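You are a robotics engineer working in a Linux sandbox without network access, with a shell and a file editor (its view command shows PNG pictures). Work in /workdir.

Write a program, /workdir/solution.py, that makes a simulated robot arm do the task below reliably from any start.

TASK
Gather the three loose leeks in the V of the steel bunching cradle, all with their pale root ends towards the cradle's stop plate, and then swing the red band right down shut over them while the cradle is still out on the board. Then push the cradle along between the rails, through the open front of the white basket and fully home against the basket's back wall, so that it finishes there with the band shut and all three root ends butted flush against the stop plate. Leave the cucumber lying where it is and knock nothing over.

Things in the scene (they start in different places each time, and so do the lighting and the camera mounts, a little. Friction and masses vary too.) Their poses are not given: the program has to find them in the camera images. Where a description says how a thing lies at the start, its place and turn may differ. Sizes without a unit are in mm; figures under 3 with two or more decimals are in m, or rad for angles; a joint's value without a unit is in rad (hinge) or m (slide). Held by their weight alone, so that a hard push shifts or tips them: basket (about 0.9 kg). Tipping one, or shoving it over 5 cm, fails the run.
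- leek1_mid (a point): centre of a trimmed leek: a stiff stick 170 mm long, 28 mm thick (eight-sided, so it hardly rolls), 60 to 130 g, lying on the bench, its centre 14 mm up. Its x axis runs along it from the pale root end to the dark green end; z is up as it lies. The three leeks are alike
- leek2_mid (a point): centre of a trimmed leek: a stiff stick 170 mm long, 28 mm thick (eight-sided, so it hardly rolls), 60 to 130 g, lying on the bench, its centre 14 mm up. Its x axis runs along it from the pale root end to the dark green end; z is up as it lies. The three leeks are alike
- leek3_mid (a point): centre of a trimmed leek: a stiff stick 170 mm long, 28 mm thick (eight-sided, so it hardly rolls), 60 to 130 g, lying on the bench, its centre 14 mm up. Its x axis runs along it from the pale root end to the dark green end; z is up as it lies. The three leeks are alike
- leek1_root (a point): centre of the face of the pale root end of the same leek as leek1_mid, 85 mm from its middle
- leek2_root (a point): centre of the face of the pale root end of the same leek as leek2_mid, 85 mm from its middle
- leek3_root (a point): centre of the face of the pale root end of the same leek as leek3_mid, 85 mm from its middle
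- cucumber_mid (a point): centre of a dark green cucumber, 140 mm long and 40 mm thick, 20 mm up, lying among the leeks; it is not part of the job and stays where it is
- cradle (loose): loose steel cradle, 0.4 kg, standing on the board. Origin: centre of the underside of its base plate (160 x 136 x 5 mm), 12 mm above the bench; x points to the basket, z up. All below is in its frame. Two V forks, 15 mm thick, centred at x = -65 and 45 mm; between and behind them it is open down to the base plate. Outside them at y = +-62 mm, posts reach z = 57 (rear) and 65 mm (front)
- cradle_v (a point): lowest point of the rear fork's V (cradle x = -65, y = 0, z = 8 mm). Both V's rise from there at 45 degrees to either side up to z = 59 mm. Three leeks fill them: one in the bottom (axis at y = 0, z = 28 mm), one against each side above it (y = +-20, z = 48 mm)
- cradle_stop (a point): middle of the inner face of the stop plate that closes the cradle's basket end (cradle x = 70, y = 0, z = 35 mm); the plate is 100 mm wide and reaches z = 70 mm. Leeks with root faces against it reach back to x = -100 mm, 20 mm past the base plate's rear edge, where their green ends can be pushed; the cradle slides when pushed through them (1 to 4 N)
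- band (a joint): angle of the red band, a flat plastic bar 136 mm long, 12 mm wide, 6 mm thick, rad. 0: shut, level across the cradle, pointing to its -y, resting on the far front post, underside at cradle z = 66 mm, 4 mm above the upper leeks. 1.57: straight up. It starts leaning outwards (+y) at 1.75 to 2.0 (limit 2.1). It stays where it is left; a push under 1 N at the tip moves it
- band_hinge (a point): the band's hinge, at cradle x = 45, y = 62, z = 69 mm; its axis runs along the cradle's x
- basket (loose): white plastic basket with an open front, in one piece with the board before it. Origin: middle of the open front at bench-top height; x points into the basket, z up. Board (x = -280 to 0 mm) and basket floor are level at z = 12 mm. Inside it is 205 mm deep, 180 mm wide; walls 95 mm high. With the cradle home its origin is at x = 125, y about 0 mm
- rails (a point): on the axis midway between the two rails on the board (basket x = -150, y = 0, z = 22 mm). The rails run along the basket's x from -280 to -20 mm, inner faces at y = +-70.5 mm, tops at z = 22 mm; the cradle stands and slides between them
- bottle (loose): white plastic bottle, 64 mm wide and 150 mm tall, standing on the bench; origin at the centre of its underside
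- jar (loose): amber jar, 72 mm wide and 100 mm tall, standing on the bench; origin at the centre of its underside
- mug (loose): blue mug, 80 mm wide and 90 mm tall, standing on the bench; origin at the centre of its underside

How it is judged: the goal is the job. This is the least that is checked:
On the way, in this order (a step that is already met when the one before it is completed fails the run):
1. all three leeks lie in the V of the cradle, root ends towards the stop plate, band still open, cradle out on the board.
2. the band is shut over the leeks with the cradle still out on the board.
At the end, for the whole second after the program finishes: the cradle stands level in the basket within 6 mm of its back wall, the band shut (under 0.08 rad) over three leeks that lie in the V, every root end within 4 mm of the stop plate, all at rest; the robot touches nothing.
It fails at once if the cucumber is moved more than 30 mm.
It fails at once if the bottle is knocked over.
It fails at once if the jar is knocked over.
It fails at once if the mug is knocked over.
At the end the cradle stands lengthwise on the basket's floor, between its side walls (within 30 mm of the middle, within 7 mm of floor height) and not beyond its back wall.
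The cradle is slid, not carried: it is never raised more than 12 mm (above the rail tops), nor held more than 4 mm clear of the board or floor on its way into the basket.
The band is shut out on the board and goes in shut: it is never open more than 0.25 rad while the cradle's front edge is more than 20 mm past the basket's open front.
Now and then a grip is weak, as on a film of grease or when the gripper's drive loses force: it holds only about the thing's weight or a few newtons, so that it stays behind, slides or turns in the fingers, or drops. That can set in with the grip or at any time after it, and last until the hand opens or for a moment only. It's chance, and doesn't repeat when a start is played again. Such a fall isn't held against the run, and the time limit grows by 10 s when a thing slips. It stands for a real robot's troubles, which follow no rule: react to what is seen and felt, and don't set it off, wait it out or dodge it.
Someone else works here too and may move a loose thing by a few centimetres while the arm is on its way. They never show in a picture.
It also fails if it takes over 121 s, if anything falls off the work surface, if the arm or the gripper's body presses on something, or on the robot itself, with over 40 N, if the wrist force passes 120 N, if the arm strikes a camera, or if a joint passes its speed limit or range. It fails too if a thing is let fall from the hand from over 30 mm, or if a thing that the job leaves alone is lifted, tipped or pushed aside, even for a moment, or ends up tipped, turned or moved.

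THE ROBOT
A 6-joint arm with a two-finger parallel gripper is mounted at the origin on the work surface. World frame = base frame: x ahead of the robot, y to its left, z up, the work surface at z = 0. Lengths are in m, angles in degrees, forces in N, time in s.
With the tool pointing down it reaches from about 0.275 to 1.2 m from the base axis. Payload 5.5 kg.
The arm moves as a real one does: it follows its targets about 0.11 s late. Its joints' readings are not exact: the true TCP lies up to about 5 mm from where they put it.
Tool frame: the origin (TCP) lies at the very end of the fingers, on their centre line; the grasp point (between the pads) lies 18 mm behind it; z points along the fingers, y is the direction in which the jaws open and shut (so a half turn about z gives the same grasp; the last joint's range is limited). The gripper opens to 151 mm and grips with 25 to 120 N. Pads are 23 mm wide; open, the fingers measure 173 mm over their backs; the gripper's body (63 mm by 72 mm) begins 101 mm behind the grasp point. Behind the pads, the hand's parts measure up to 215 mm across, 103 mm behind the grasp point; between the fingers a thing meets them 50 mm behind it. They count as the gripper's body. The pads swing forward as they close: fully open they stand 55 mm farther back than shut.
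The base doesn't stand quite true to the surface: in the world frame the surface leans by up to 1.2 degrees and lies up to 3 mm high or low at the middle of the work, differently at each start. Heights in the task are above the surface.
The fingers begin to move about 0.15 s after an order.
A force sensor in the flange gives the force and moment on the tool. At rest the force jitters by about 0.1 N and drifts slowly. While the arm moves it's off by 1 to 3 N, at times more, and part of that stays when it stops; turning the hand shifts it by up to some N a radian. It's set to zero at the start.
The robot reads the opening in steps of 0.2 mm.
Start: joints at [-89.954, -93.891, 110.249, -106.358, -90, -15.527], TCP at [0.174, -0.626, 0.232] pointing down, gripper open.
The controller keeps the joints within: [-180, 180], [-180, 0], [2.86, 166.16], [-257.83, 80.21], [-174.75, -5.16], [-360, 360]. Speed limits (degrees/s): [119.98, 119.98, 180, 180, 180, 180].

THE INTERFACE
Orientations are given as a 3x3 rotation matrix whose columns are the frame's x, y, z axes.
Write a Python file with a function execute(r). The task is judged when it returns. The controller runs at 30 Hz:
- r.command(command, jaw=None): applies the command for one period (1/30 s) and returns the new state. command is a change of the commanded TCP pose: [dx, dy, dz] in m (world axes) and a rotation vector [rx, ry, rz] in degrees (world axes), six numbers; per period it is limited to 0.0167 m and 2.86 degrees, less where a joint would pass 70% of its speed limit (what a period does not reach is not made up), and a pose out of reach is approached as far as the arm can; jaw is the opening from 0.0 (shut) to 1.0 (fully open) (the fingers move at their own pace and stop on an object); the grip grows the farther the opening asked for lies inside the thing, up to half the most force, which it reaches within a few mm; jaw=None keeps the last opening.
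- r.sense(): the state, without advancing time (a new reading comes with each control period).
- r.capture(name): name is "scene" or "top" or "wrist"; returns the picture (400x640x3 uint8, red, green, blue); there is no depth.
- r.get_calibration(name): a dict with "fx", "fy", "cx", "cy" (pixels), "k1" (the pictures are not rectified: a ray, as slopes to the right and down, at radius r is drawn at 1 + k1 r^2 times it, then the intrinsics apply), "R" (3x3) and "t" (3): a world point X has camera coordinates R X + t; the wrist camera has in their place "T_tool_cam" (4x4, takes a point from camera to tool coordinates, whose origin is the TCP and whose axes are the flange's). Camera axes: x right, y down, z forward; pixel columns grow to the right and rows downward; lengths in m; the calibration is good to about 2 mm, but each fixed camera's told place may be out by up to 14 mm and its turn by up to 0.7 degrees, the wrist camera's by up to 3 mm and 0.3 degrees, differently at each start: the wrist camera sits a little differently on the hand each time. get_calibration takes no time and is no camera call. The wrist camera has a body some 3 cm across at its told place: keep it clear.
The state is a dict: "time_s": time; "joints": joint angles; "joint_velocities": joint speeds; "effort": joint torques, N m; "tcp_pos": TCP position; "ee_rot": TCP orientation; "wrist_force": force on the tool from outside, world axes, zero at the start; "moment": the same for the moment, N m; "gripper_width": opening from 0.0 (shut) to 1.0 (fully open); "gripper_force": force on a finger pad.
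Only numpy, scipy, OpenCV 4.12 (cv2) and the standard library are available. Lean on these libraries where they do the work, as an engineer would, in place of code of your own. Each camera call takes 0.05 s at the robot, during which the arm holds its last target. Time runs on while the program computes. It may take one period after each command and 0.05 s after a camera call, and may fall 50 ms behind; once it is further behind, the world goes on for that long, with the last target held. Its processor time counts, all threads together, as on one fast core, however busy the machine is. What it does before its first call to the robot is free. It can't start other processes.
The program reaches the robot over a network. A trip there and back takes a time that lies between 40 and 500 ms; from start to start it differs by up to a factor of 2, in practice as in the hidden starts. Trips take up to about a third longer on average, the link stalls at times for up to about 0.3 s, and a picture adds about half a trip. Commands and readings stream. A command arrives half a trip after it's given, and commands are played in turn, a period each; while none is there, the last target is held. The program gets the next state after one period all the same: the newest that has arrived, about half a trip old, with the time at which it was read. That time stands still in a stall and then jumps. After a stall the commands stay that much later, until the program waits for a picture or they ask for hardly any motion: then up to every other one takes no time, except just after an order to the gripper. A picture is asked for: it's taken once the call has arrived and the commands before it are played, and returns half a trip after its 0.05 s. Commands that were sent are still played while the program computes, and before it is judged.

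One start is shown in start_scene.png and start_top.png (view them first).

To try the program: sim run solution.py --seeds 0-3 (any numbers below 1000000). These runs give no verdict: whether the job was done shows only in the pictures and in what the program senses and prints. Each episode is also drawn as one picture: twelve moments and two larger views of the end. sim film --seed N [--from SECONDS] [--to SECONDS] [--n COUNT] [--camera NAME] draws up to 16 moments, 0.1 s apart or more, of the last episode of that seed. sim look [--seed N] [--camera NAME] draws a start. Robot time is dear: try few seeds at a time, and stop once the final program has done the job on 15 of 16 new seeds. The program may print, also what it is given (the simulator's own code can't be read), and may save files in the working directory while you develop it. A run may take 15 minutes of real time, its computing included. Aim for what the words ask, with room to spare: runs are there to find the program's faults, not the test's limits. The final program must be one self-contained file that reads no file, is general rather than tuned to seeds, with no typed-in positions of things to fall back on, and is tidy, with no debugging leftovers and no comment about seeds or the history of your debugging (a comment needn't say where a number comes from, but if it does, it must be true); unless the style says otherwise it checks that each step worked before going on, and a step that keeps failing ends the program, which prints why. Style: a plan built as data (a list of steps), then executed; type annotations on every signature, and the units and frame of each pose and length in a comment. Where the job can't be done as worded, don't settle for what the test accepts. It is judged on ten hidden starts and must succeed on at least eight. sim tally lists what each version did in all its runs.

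View /workdir/start_scene.png

View /workdir/start_top.png

```bash
cd /workdir; ls -la; sim --help; sim run --help; sim look --help; sim film --help; python3 -V; nproc
```

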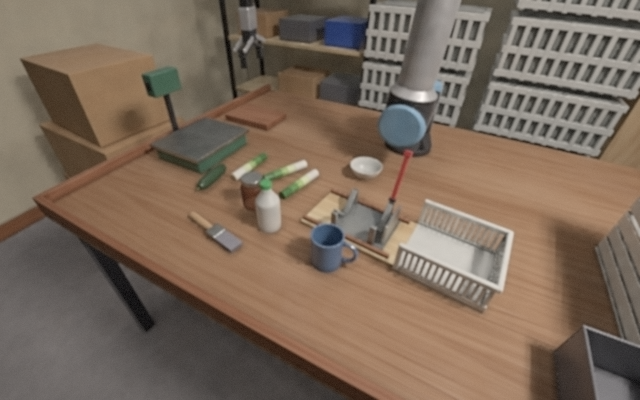

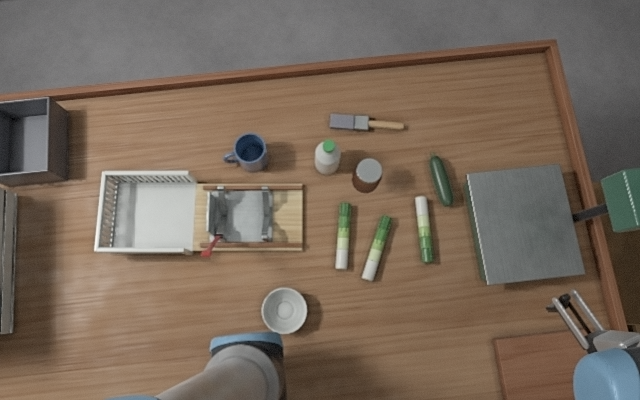

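```text
total 680
drwxr-xr-x  3 agent agent   4096 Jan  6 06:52 .
drwxr-xr-x 23 root  root    4096 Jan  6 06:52 ..
drwxr-xr-x  2 agent agent   4096 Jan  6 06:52 pics
-rw-r--r--  1 agent agent 344726 Jan  1  1970 start_scene.png
-rw-r--r--  1 agent agent 334740 Jan  1  1970 start_top.png
usage: sim [-h] {run,look,film,tally} ...

positional arguments:
  {run,look,film,tally}

options:
  -h, --help            show this help message and exit
usage: sim run [-h] [--seeds SEEDS] [--film] program

positional arguments:
  program

options:
  -h, --help     show this help message and exit
  --seeds SEEDS
  --film
usage: sim look [-h] [--seed SEED] [--camera CAMERA]

options:
  -h, --help       show this help message and exit
  --seed SEED
  --camera CAMERA
usage: sim film [-h] [--seed SEED] [--from START] [--to STOP] [--n N]
                [--camera CAMERA]

options:
  -h, --help       show this help message and exit
  --seed SEED
  --from START
  --to STOP
  --n N
  --camera CAMERA
Python 3.13.15
4
```

```bash
cd /workdir; for s in 1 2 3 4 5 6; do sim look --seed $s --camera top; done; sim look --seed 1 --camera wrist; sim look --seed 1; ls pics; sim tally; python3 -c "import cv2,scipy,numpy;print(cv2.__version__,scipy.__version__,numpy.__version__)"; pip list 2>/dev/null
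```

```text
picture: /workdir/pics/look_1.png
picture: /workdir/pics/look_2.png
picture: /workdir/pics/look_3.png
picture: /workdir/pics/look_4.png
picture: /workdir/pics/look_5.png
picture: /workdir/pics/look_6.png
picture: /workdir/pics/look_7.png
picture: /workdir/pics/look_8.png
look_1.png
look_2.png
look_3.png
look_4.png
look_5.png
look_6.png
look_7.png
look_8.png
no runs yet
4.12.0 1.16.1 2.3.5
```

```bash
cd /workdir; python3 -c "
import cv2,numpy as np
im=[cv2.imread(f'pics/look_{i}.png') for i in range(1,9)]
print([i.shape for i in im])
cv2.imwrite('m.png',np.vstack([np.hstack(im[i:i+2]) for i in range(0,8,2)]))"
```

View /workdir/m.png

```text
[(400, 640, 3), (400, 640, 3), (400, 640, 3), (400, 640, 3), (400, 640, 3), (400, 640, 3), (400, 640, 3), (400, 640, 3)]
```

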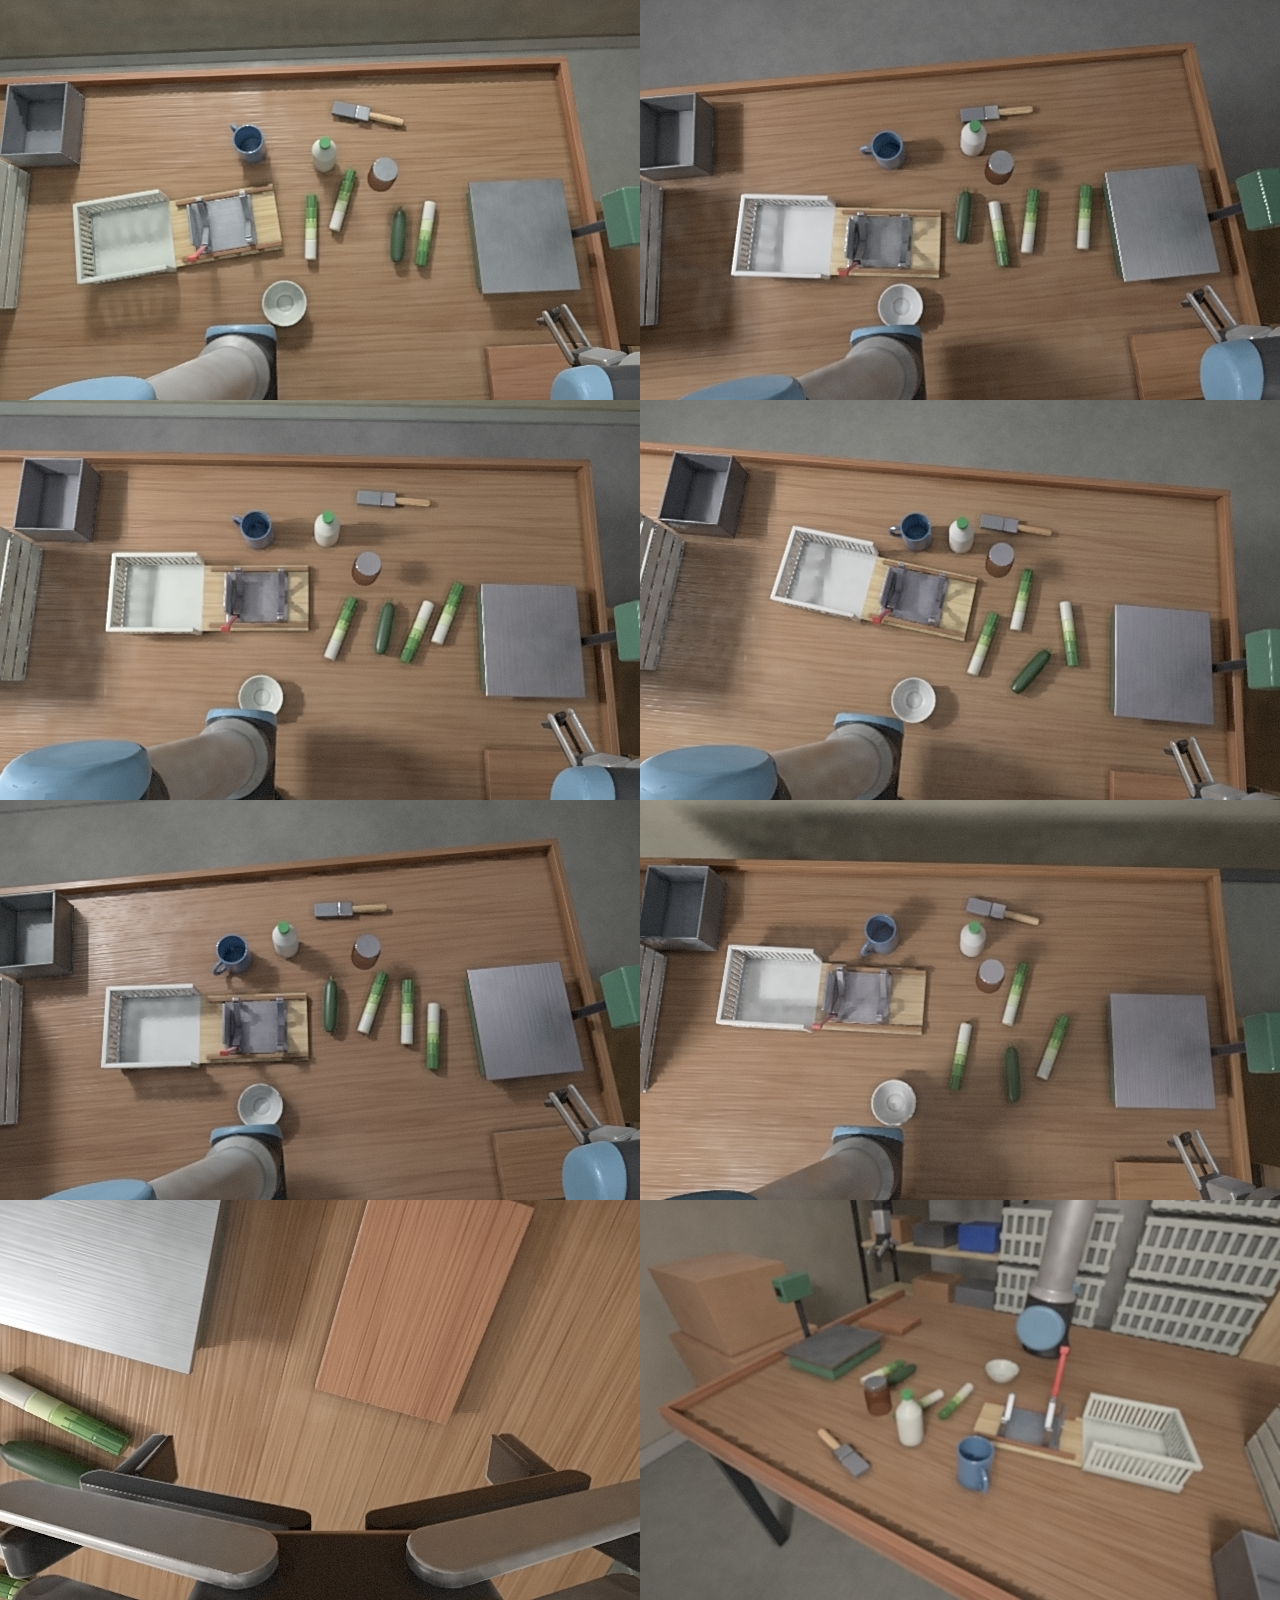

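```bash
mkdir -p /workdir/dev; cd /workdir; cat > dev/probe0.py <<'E'
import numpy as np, pickle, time
np.set_printoptions(precision=4,suppress=True)
def execute(r):
    s=r.sense(); print(s)
    for n in ['scene','top','wrist']: print(n,r.get_calibration(n))
    for n in ['scene','top','wrist']:
        t=r.sense()['time_s']; im=r.capture(n); print(n,t,r.sense()['time_s'])
    for i in range(40):
        s=r.command([0,0,0.004 if i<15 else 0,0,0,0],0.3); print(i,round(s['time_s'],3),s['tcp_pos'],s['gripper_width'],s['wrist_force'])
E
sim run dev/probe0.py --seeds 1
```

```text
seed 1: ran (4.23 s)
  peaks (forces smoothed over 0.04 s; joint_speed as a share of its limit): {'wrist_N': 1.68, 'joint_speed': 0.07}
  printed:
    {'time_s': 0.0, 'joints': array([ -89.9543,  -93.8905,  110.2486, -106.3583,  -90.0001,  -15.527 ]), 'joint_velocities': array([-0.0475,  0.021 , -0.168 ,  0.007 ,  0.1466,  0.1578]), 'effort': array([  0.7398, -40.4797, -47.1369,  -4.521 ,   0.0801,   0.0143]), 'tcp_pos': array([ 0.1745, -0.6262,  0.232 ]), 'ee_rot': array([[ 0.2685, -0.9633, -0.    ],
           [-0.9633, -0.2685, -0.    ],
           [ 0.    ,  0.    , -1.    ]]), 'wrist_force': array([0., 0., 0.]), 'moment': array([0.0099, 0.0066, 0.0037]), 'gripper_force': 0.0, 'gripper_width': 0.9994827586206897}
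    scene {'fx': 295.2899839414497, 'fy': 295.2899839414497, 'cx': 313.32185276115365, 'cy': 195.99285219358313, 'k1': -0.03587827958314199, 'R': array([[-0.4504,  0.8927,  0.0163],
           [ 0.5202,  0.2773, -0.8078],
           [-0.7256, -0.3553, -0.5893]]), 't': array([ 0.3796, -0.202 ,  1.2032])}
    top {'fx': 462.31342694352526, 'fy': 462.31342694352526, 'cx': 311.07428758987817, 'cy': 197.25794604268629, 'k1': -0.009055871134621446, 'R': array([[-0.0388, -0.9992, -0.0133],
           [-0.9768,  0.0408, -0.2102],
           [ 0.2105,  0.0048, -0.9776]]), 't': array([-0.1225,  0.5633,  1.1207])}
    wrist {'fx': 383.4155571905511, 'fy': 383.4155571905511, 'cx': 321.76920241043297, 'cy': 197.5113637239839, 'k1': -0.012323143475632717, 'T_tool_cam': array([[ 0.0004, -0.9518, -0.3066,  0.0823],
           [ 1.    ,  0.0004, -0.0001, -0.0065],
           [ 0.0002, -0.3066,  0.9518, -0.2232],
           [ 0.    ,  0.    ,  0.    ,  1.    ]])}
    scene 0.0 0.3333
    top 0.3333 0.775
    wrist 0.775 1.225
    0 1.242 [ 0.1745 -0.6262  0.232 ] 0.9994827586206897 [0.0372 0.0063 0.0558]
    1 1.275 [ 0.1745 -0.6262  0.232 ] 0.9994827586206897 [-0.037   0.0085  0.0859]
    2 1.308 [ 0.1745 -0.6262  0.232 ] 0.9994827586206897 [0.0949 0.0448 0.138 ]
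    3 1.425 [ 0.1745 -0.6262  0.232 ] 0.9994827586206897 [0.0144 0.06   0.0741]
    4 1.45 [ 0.1745 -0.6262  0.232 ] 0.9994827586206897 [ 0.034   0.0585 -0.1248]
    5 1.467 [ 0.1745 -0.6262  0.232 ] 0.9994827586206897 [0.0702 0.1295 0.0249]
    6 1.508 [ 0.1745 -0.6262  0.232 ] 0.9994827586206897 [-0.0232  0.0776  0.2091]
    7 1.542 [ 0.1745 -0.6262  0.232 ] 0.9994827586206897 [0.0824 0.1035 0.0637]
    8 1.592 [ 0.1745 -0.6262  0.232 ] 0.9994827586206897 [-0.1034  0.0779  0.2237]
    9 1.625 [ 0.1745 -0.626   0.2322] 0.9994827586206897 [-0.1393  0.1223 -1.839 ]
    10 1.658 [ 0.1745 -0.6258  0.2334] 0.9994827586206897 [-0.0894  0.7464 -2.7611]
    11 1.675 [ 0.1745 -0.6258  0.2344] 0.9994827586206897 [-0.589   0.7573 -1.4965]
    12 1.675 [ 0.1745 -0.6258  0.2344] 0.9994827586206897 [-0.589   0.7573 -1.4965]
    13 1.7 [ 0.1745 -0.6258  0.2363] 0.9994827586206897 [-0.3181 -0.2041 -0.8448]
    14 1.733 [ 0.1745 -0.6259  0.2391] 0.9921551724137931 [-0.0145  0.3701 -1.0701]
    15 1.767 [ 0.1745 -0.6259  0.2423] 0.9701724137931036 [-0.4893  0.4704 -0.8886]
    16 1.858 [ 0.1745 -0.6261  0.2527] 0.8983620689655174 [-0.089   0.5855  1.2191]
    17 1.892 [ 0.1745 -0.6261  0.2567] 0.8675862068965519 [-0.0979 -0.0016  0.9695]
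    18 1.925 [ 0.1745 -0.6262  0.2605] 0.8324137931034483 [0.6709 0.0633 0.2592]
    19 1.958 [ 0.1745 -0.6262  0.2642] 0.7972413793103449 [ 0.111   0.2099 -0.5963]
    20 1.992 [ 0.1745 -0.6262  0.268 ] 0.7576724137931035 [-0.1089  0.3578 -0.4206]
    21 2.008 [ 0.1745 -0.6262  0.2699] 0.7371551724137931 [ 0.2533  0.0467 -0.8114]
    22 2.033 [ 0.1745 -0.6262  0.2728] 0.7063793103448277 [ 0.1548  0.6156 -0.4312]
    23 2.067 [ 0.1745 -0.6262  0.2768] 0.6624137931034484 [-0.1974  0.2455 -0.5455]
    24 2.1 [ 0.1745 -0.6262  0.2808] 0.6169827586206897 [ 0.1209  0.389  -0.3303]
    25 2.158 [ 0.1745 -0.6263  0.2873] 0.5437068965517242 [0.4906 0.6149 1.003 ]
    26 2.192 [ 0.1745 -0.6265  0.2899] 0.5070689655172415 [0.6283 0.7114 1.2419]
    27 2.225 [ 0.1745 -0.6266  0.2912] 0.47189655172413797 [0.9697 0.4916 0.9346]
    28 2.25 [ 0.1745 -0.6265  0.2917] 0.4455172413793104 [0.5946 0.334  0.2486]
    29 2.283 [ 0.1745 -0.6264  0.292 ] 0.41034482758620694 [0.4418 0.3996 0.0657]
    30 2.317 [ 0.1745 -0.6263  0.2921] 0.3751724137931035 [ 0.2854  0.4955 -0.1597]
    31 2.358 [ 0.1745 -0.6263  0.2921] 0.3312068965517242 [ 0.158   0.2409 -0.2371]
    32 2.392 [ 0.1745 -0.6262  0.2921] 0.30336206896551726 [ 0.1321  0.3754 -0.2934]
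    33 2.425 [ 0.1745 -0.6262  0.292 ] 0.30043103448275865 [ 0.2785  0.328  -0.4917]
    34 2.458 [ 0.1745 -0.6262  0.292 ] 0.30043103448275865 [ 0.0124  0.4181 -0.302 ]
    35 2.467 [ 0.1745 -0.6262  0.292 ] 0.30043103448275865 [ 0.0869  0.3103 -0.3076]
    36 2.5 [ 0.1745 -0.6262  0.292 ] 0.30043103448275865 [ 0.0968  0.4074 -0.3518]
    37 2.533 [ 0.1745 -0.6262  0.292 ] 0.30043103448275865 [ 0.1296  0.569  -0.224 ]
    38 2.567 [ 0.1745 -0.6262  0.292 ] 0.30043103448275865 [-0.0627  0.4875 -0.4252]
    39 2.608 [ 0.1745 -0.6262  0.292 ] 0.30043103448275865 [ 0.0509  0.5825 -0.3114]
seed 1 drawn, picture: /workdir/pics/film_1_1.png
1 run
```

```bash
cd /workdir; cat > dev/probe1.py <<'E'
import numpy as np, pickle, time, os
from scipy.spatial.transform import Rotation as Rot
np.set_printoptions(precision=4,suppress=True)
def Rz(psi):
    c,s=np.cos(np.radians(psi)),np.sin(np.radians(psi))
    return np.array([[c,s,0],[s,-c,0],[0,0,-1.]])
def execute(r):
    s=r.sense(); p=s['tcp_pos'].copy(); psi=np.degrees(np.arctan2(s['ee_rot'][1,0],s['ee_rot'][0,0]))
    out=[]
    def go(q,a,jaw=None):
        nonlocal p,psi
        q=np.array(q,float); T=max(np.linalg.norm(q-p)/0.35*1.5,abs(a-psi)/80*1.5,0.5); n=int(T*30)
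        u=np.linspace(0,1,n+1); u=u*u*(3-2*u)
        for d in np.diff(u): r.command([*(d*(q-p)),0,0,d*(a-psi)],jaw)
        p,psi=q,a
        for i in range(8): r.command([0]*6,jaw)
    def snap(n='wrist'):
        im=r.capture(n); s=r.sense(); out.append((n,im,s,r.get_calibration(n)))
        print(n,round(s['time_s'],2),s['tcp_pos']-p,s['joints'],s['wrist_force'],s['gripper_width'])
    snap('top');snap('scene');snap()
    go([0.5,-0.3,0.27],0,1.0); snap()
    go([0.55,-0.3,0.17],0,0.4); snap()
    go([0.55,-0.3,0.17],0,0.0); snap(); snap('scene')
    go([0.55,-0.1,0.27],90,0.4); snap()
    go([0.56,0.0,0.25],90); snap()
    go([0.58,0.0,0.17],90,0.185); snap(); snap('scene')
    go([0.58,0.0,0.25],90,1.0); snap()
    go([0.58,0.2,0.25],90,1.0); snap()
    go([0.58,0.1,0.25],-90,0.4); snap()
    k=int(abs(out[0][3]['fx'])*1000)%100000
    pickle.dump(out,open(f'/workdir/dev/p1_{k}.pkl','wb')); print(k)
E
sim run dev/probe1.py --seeds 1-2; ls dev
```

```text
seed 1: ran (20.92 s)
  peaks (forces smoothed over 0.04 s; joint_speed as a share of its limit): {'wrist_N': 3.61, 'joint_speed': 0.42}
  printed:
    top 0.33 [-0. -0.  0.] [ -89.9545  -93.8906  110.2483 -106.3581  -89.9998  -15.5271] [ 0.0602 -0.1291 -0.1606] 0.9994827586206897
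    scene 0.78 [-0. -0.  0.] [ -89.9546  -93.8905  110.2482 -106.358   -90.0003  -15.5269] [-0.0481  0.0378 -0.1563] 0.9994827586206897
    wrist 1.23 [-0. -0.  0.] [ -89.9545  -93.8905  110.2485 -106.3582  -90.      -15.5271] [-0.0707 -0.0621 -0.0522] 0.9994827586206897
    wrist 4.01 [-0.  0.  0.] [ -48.3253 -101.6177  112.8966 -101.2791  -90.0005  -48.3254] [ 1.7462  7.4368 -0.4424] 0.9994827586206897
    wrist 5.33 [-0. -0. -0.] [ -44.7358  -94.1112  117.0629 -112.9514  -90.0003  -44.7357] [1.9069 7.1505 0.4778] 0.4000862068965518
    wrist 6.55 [ 0.  0. -0.] [ -44.7353  -94.1111  117.0626 -112.9516  -89.9999  -44.736 ] [1.9503 7.2772 0.3869] 0.0
    scene 7.0 [-0.  0.  0.] [ -44.7355  -94.1119  117.063  -112.9515  -89.9998  -44.7354] [1.8687 7.3014 0.3461] 0.0
    wrist 9.46 [-0.  0.  0.] [ -28.4401 -104.1551  114.8148 -100.6607  -90.     -118.4397] [-5.6405 10.2738 -0.194 ] 0.4000862068965518
    wrist 10.68 [-0.  0. -0.] [ -18.1002 -103.6269  116.4766 -102.8488  -89.9999 -108.1045] [-5.6634 10.3637  0.1293] 0.4000862068965518
    wrist 11.97 [-0. -0. -0.] [ -17.4578  -98.9091  121.2285 -112.3179  -90.0001 -107.4576] [-5.9018 10.2422  0.0304] 0.18465517241379312
    scene 12.43 [-0.  0.  0.] [ -17.4576  -98.9103  121.2285 -112.3189  -89.9999 -107.4578] [-5.8249 10.2539  0.1374] 0.18465517241379312
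    wrist 13.68 [ 0. -0.  0.] [ -17.458  -101.506   114.8629 -103.3587  -89.9994 -107.4577] [-5.557  10.4172 -0.0411] 0.9833620689655174
    wrist 15.33 [-0.  0. -0.] [   2.5502  -98.0362  112.0448 -104.0089  -89.9996  -87.4507] [-5.6855  9.8745 -0.1005] 0.9994827586206897
    wrist 19.45 [-0.  0. -0.] [  -7.4132 -100.6096  114.1575 -103.5474  -90.       82.5864] [-1.1456 -0.7625  0.074 ] 0.4000862068965518
    62313
seed 2: ran (19.76 s)
  peaks (forces smoothed over 0.04 s; joint_speed as a share of its limit): {'wrist_N': 3.31, 'joint_speed': 0.42}
  printed:
    top 0.29 [ 0. -0.  0.] [ -89.9541  -93.8906  110.2484 -106.3584  -90.0002  -15.5271] [0.0816 0.1296 0.101 ] 0.9994827586206897
    scene 0.67 [-0. -0.  0.] [ -89.9545  -93.8909  110.2488 -106.3582  -90.0005  -15.527 ] [ 0.0769 -0.0243 -0.104 ] 0.9994827586206897
    wrist 1.04 [-0. -0.  0.] [ -89.9543  -93.8908  110.2486 -106.3582  -90.0002  -15.5271] [-0.0327 -0.0128  0.0519] 0.9994827586206897
    wrist 3.7 [-0. -0.  0.] [ -48.3258 -101.6177  112.8962 -101.2788  -90.0003  -48.3259] [-0.5001  2.1469  0.1144] 0.9994827586206897
    wrist 4.98 [-0. -0.  0.] [ -44.7354  -94.1112  117.0623 -112.9511  -90.0002  -44.736 ] [-0.3639  2.3575 -0.017 ] 0.4000862068965518
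    wrist 6.18 [-0. -0.  0.] [ -44.7357  -94.1116  117.0627 -112.9512  -90.0002  -44.736 ] [-0.4437  2.4769  0.3095] 0.0
    scene 6.54 [-0. -0.  0.] [ -44.7358  -94.1116  117.0624 -112.9511  -90.      -44.7358] [-0.235   2.4009  0.32  ] 0.0
    wrist 8.84 [-0.  0.  0.] [ -28.44   -104.1549  114.8147 -100.6603  -89.9998 -118.4386] [-3.4416  1.8924  0.0245] 0.4000862068965518
    wrist 10.06 [-0.  0. -0.] [ -18.1011 -103.6269  116.4762 -102.8488  -89.9997 -108.1036] [-3.5399  1.9306 -0.1368] 0.4000862068965518
    wrist 11.13 [-0.  0. -0.] [ -17.4581  -98.9081  121.2288 -112.3161  -89.9994 -107.4588] [-3.3516  2.0373  0.1315] 0.18465517241379312
    scene 11.62 [-0.  0. -0.] [ -17.4581  -98.91    121.2289 -112.3182  -89.9997 -107.4579] [-3.2058  2.1558  0.1814] 0.18465517241379312
    wrist 12.77 [ 0. -0.  0.] [ -17.4579 -101.5066  114.8631 -103.3588  -89.9997 -107.4583] [-3.4946  2.1854 -0.1593] 0.9657758620689655
    wrist 14.3 [-0.  0.  0.] [   2.5504  -98.0363  112.0446 -104.0082  -89.9998  -87.4513] [-3.3385  2.172  -0.0486] 0.9994827586206897
    wrist 18.34 [-0. -0.  0.] [  -7.4137 -100.61    114.1573 -103.5472  -90.0004   82.5842] [-0.056  -0.1357  0.1383] 0.4000862068965518
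    62313
seed 1 drawn, picture: /workdir/pics/film_3_1.png
seed 2 drawn, picture: /workdir/pics/film_3_2.png
2 run
p1_62313.pkl
probe0.py
probe1.py
```

```bash
cd /workdir; cat > dev/mont.py <<'E'
import sys,pickle,cv2,numpy as np
def mont(ims,cols=2,f='/workdir/m.png',s=1):
    ims=[cv2.resize(i,None,fx=s,fy=s,interpolation=cv2.INTER_CUBIC) if s!=1 else i for i in ims]
    while len(ims)%cols: ims.append(np.zeros_like(ims[0]))
    cv2.imwrite(f,np.vstack([np.hstack(ims[i:i+cols]) for i in range(0,len(ims),cols)])[...,::-1])
E
cd dev; python3 -c "
from mont import *
o=pickle.load(open('p1_62313.pkl','rb'))
mont([x[1] for x in o[3:] if x[0]=='wrist']+[o[10][1]])
print(o[2][3],o[0][3])"
```

View /workdir/m.png

View /workdir/pics/film_3_2.png

```text
{'fx': 383.4155571905511, 'fy': 383.4155571905511, 'cx': 321.76920241043297, 'cy': 197.5113637239839, 'k1': -0.012323143475632717, 'T_tool_cam': array([[ 3.66364544e-04, -9.51831673e-01, -3.06620827e-01,
         8.22792276e-02],
       [ 9.99999918e-01,  4.02335361e-04, -5.41092600e-05,
        -6.52342184e-03],
       [ 1.74867308e-04, -3.06620782e-01,  9.51831742e-01,
        -2.23162066e-01],
       [ 0.00000000e+00,  0.00000000e+00,  0.00000000e+00,
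         1.00000000e+00]])} {'fx': 462.31342694352526, 'fy': 462.31342694352526, 'cx': 311.07428758987817, 'cy': 197.25794604268629, 'k1': -0.009055871134621446, 'R': array([[-0.03884255, -0.99915736, -0.01325978],
       [-0.97681716,  0.04076308, -0.21015851],
       [ 0.21052193,  0.00478929, -0.9775774 ]]), 't': array([-0.12251376,  0.56327065,  1.12073072])}
```

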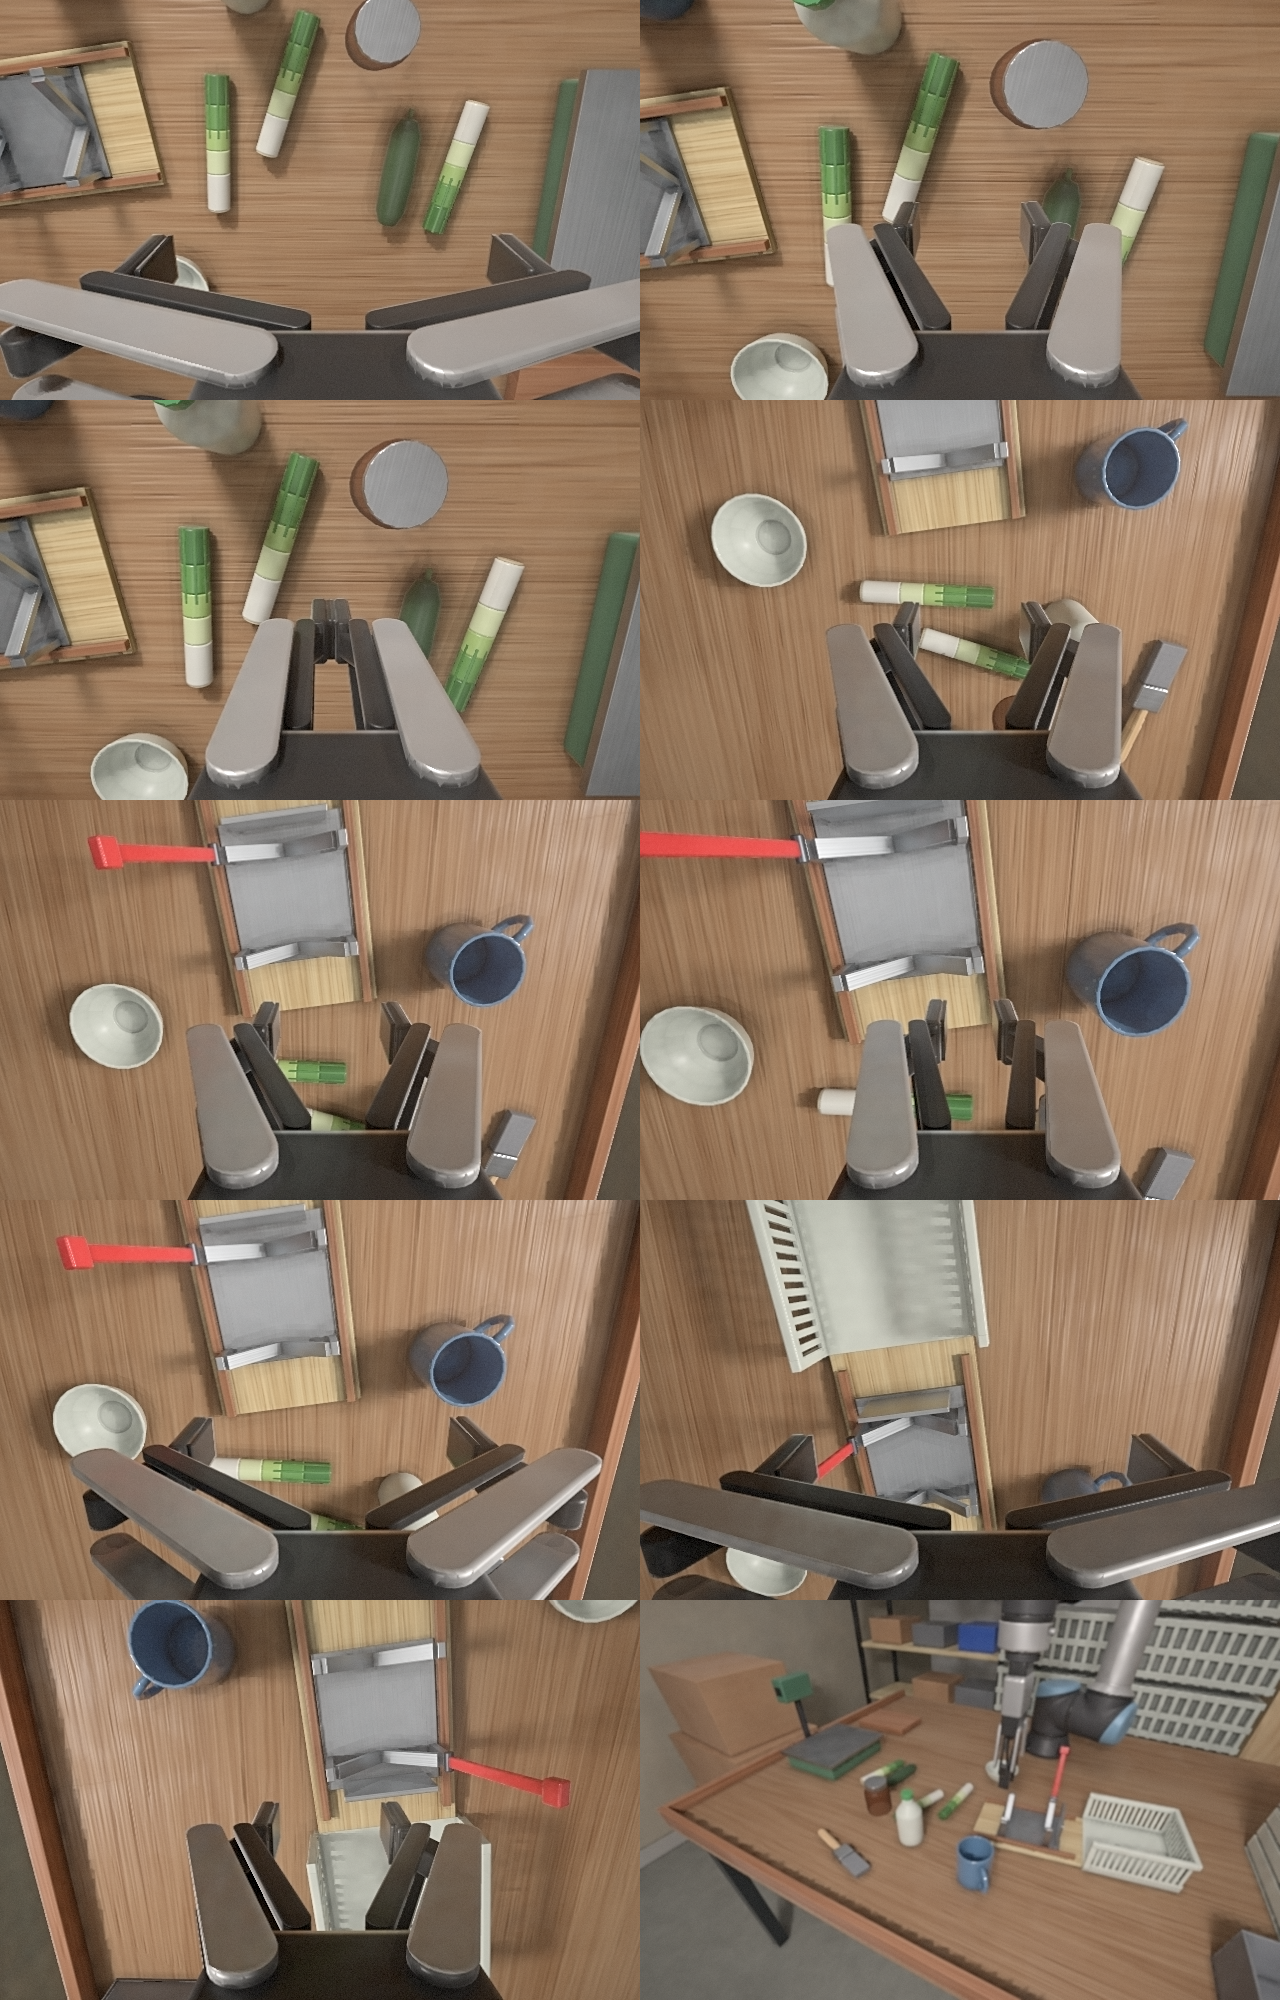

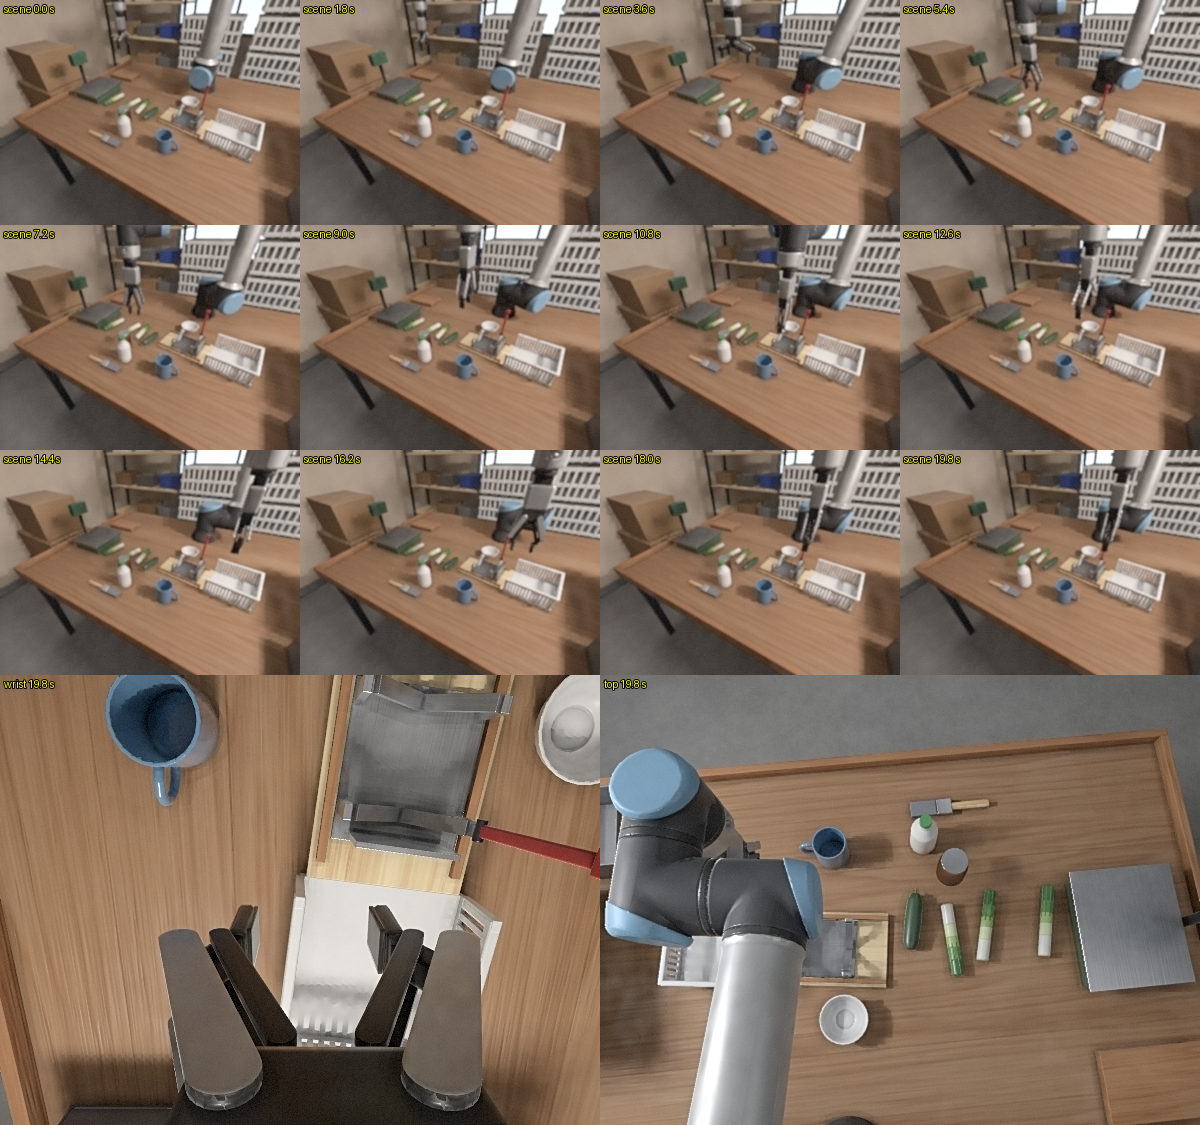

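```bash
cd /workdir/dev; python3 -c "
from mont import *
o=pickle.load(open('p1_62313.pkl','rb'))
up=lambda im,x,y,w,h,s:cv2.resize(im[y:y+h,x:x+w],None,fx=s,fy=s,interpolation=cv2.INTER_CUBIC)
mont([up(o[9][1],130,0,260,250,3),up(o[13][1],280,0,260,250,3),up(o[12][1],140,100,260,250,3),up(o[5][1],200,150,260,250,3)])
"
```

View /workdir/m.png

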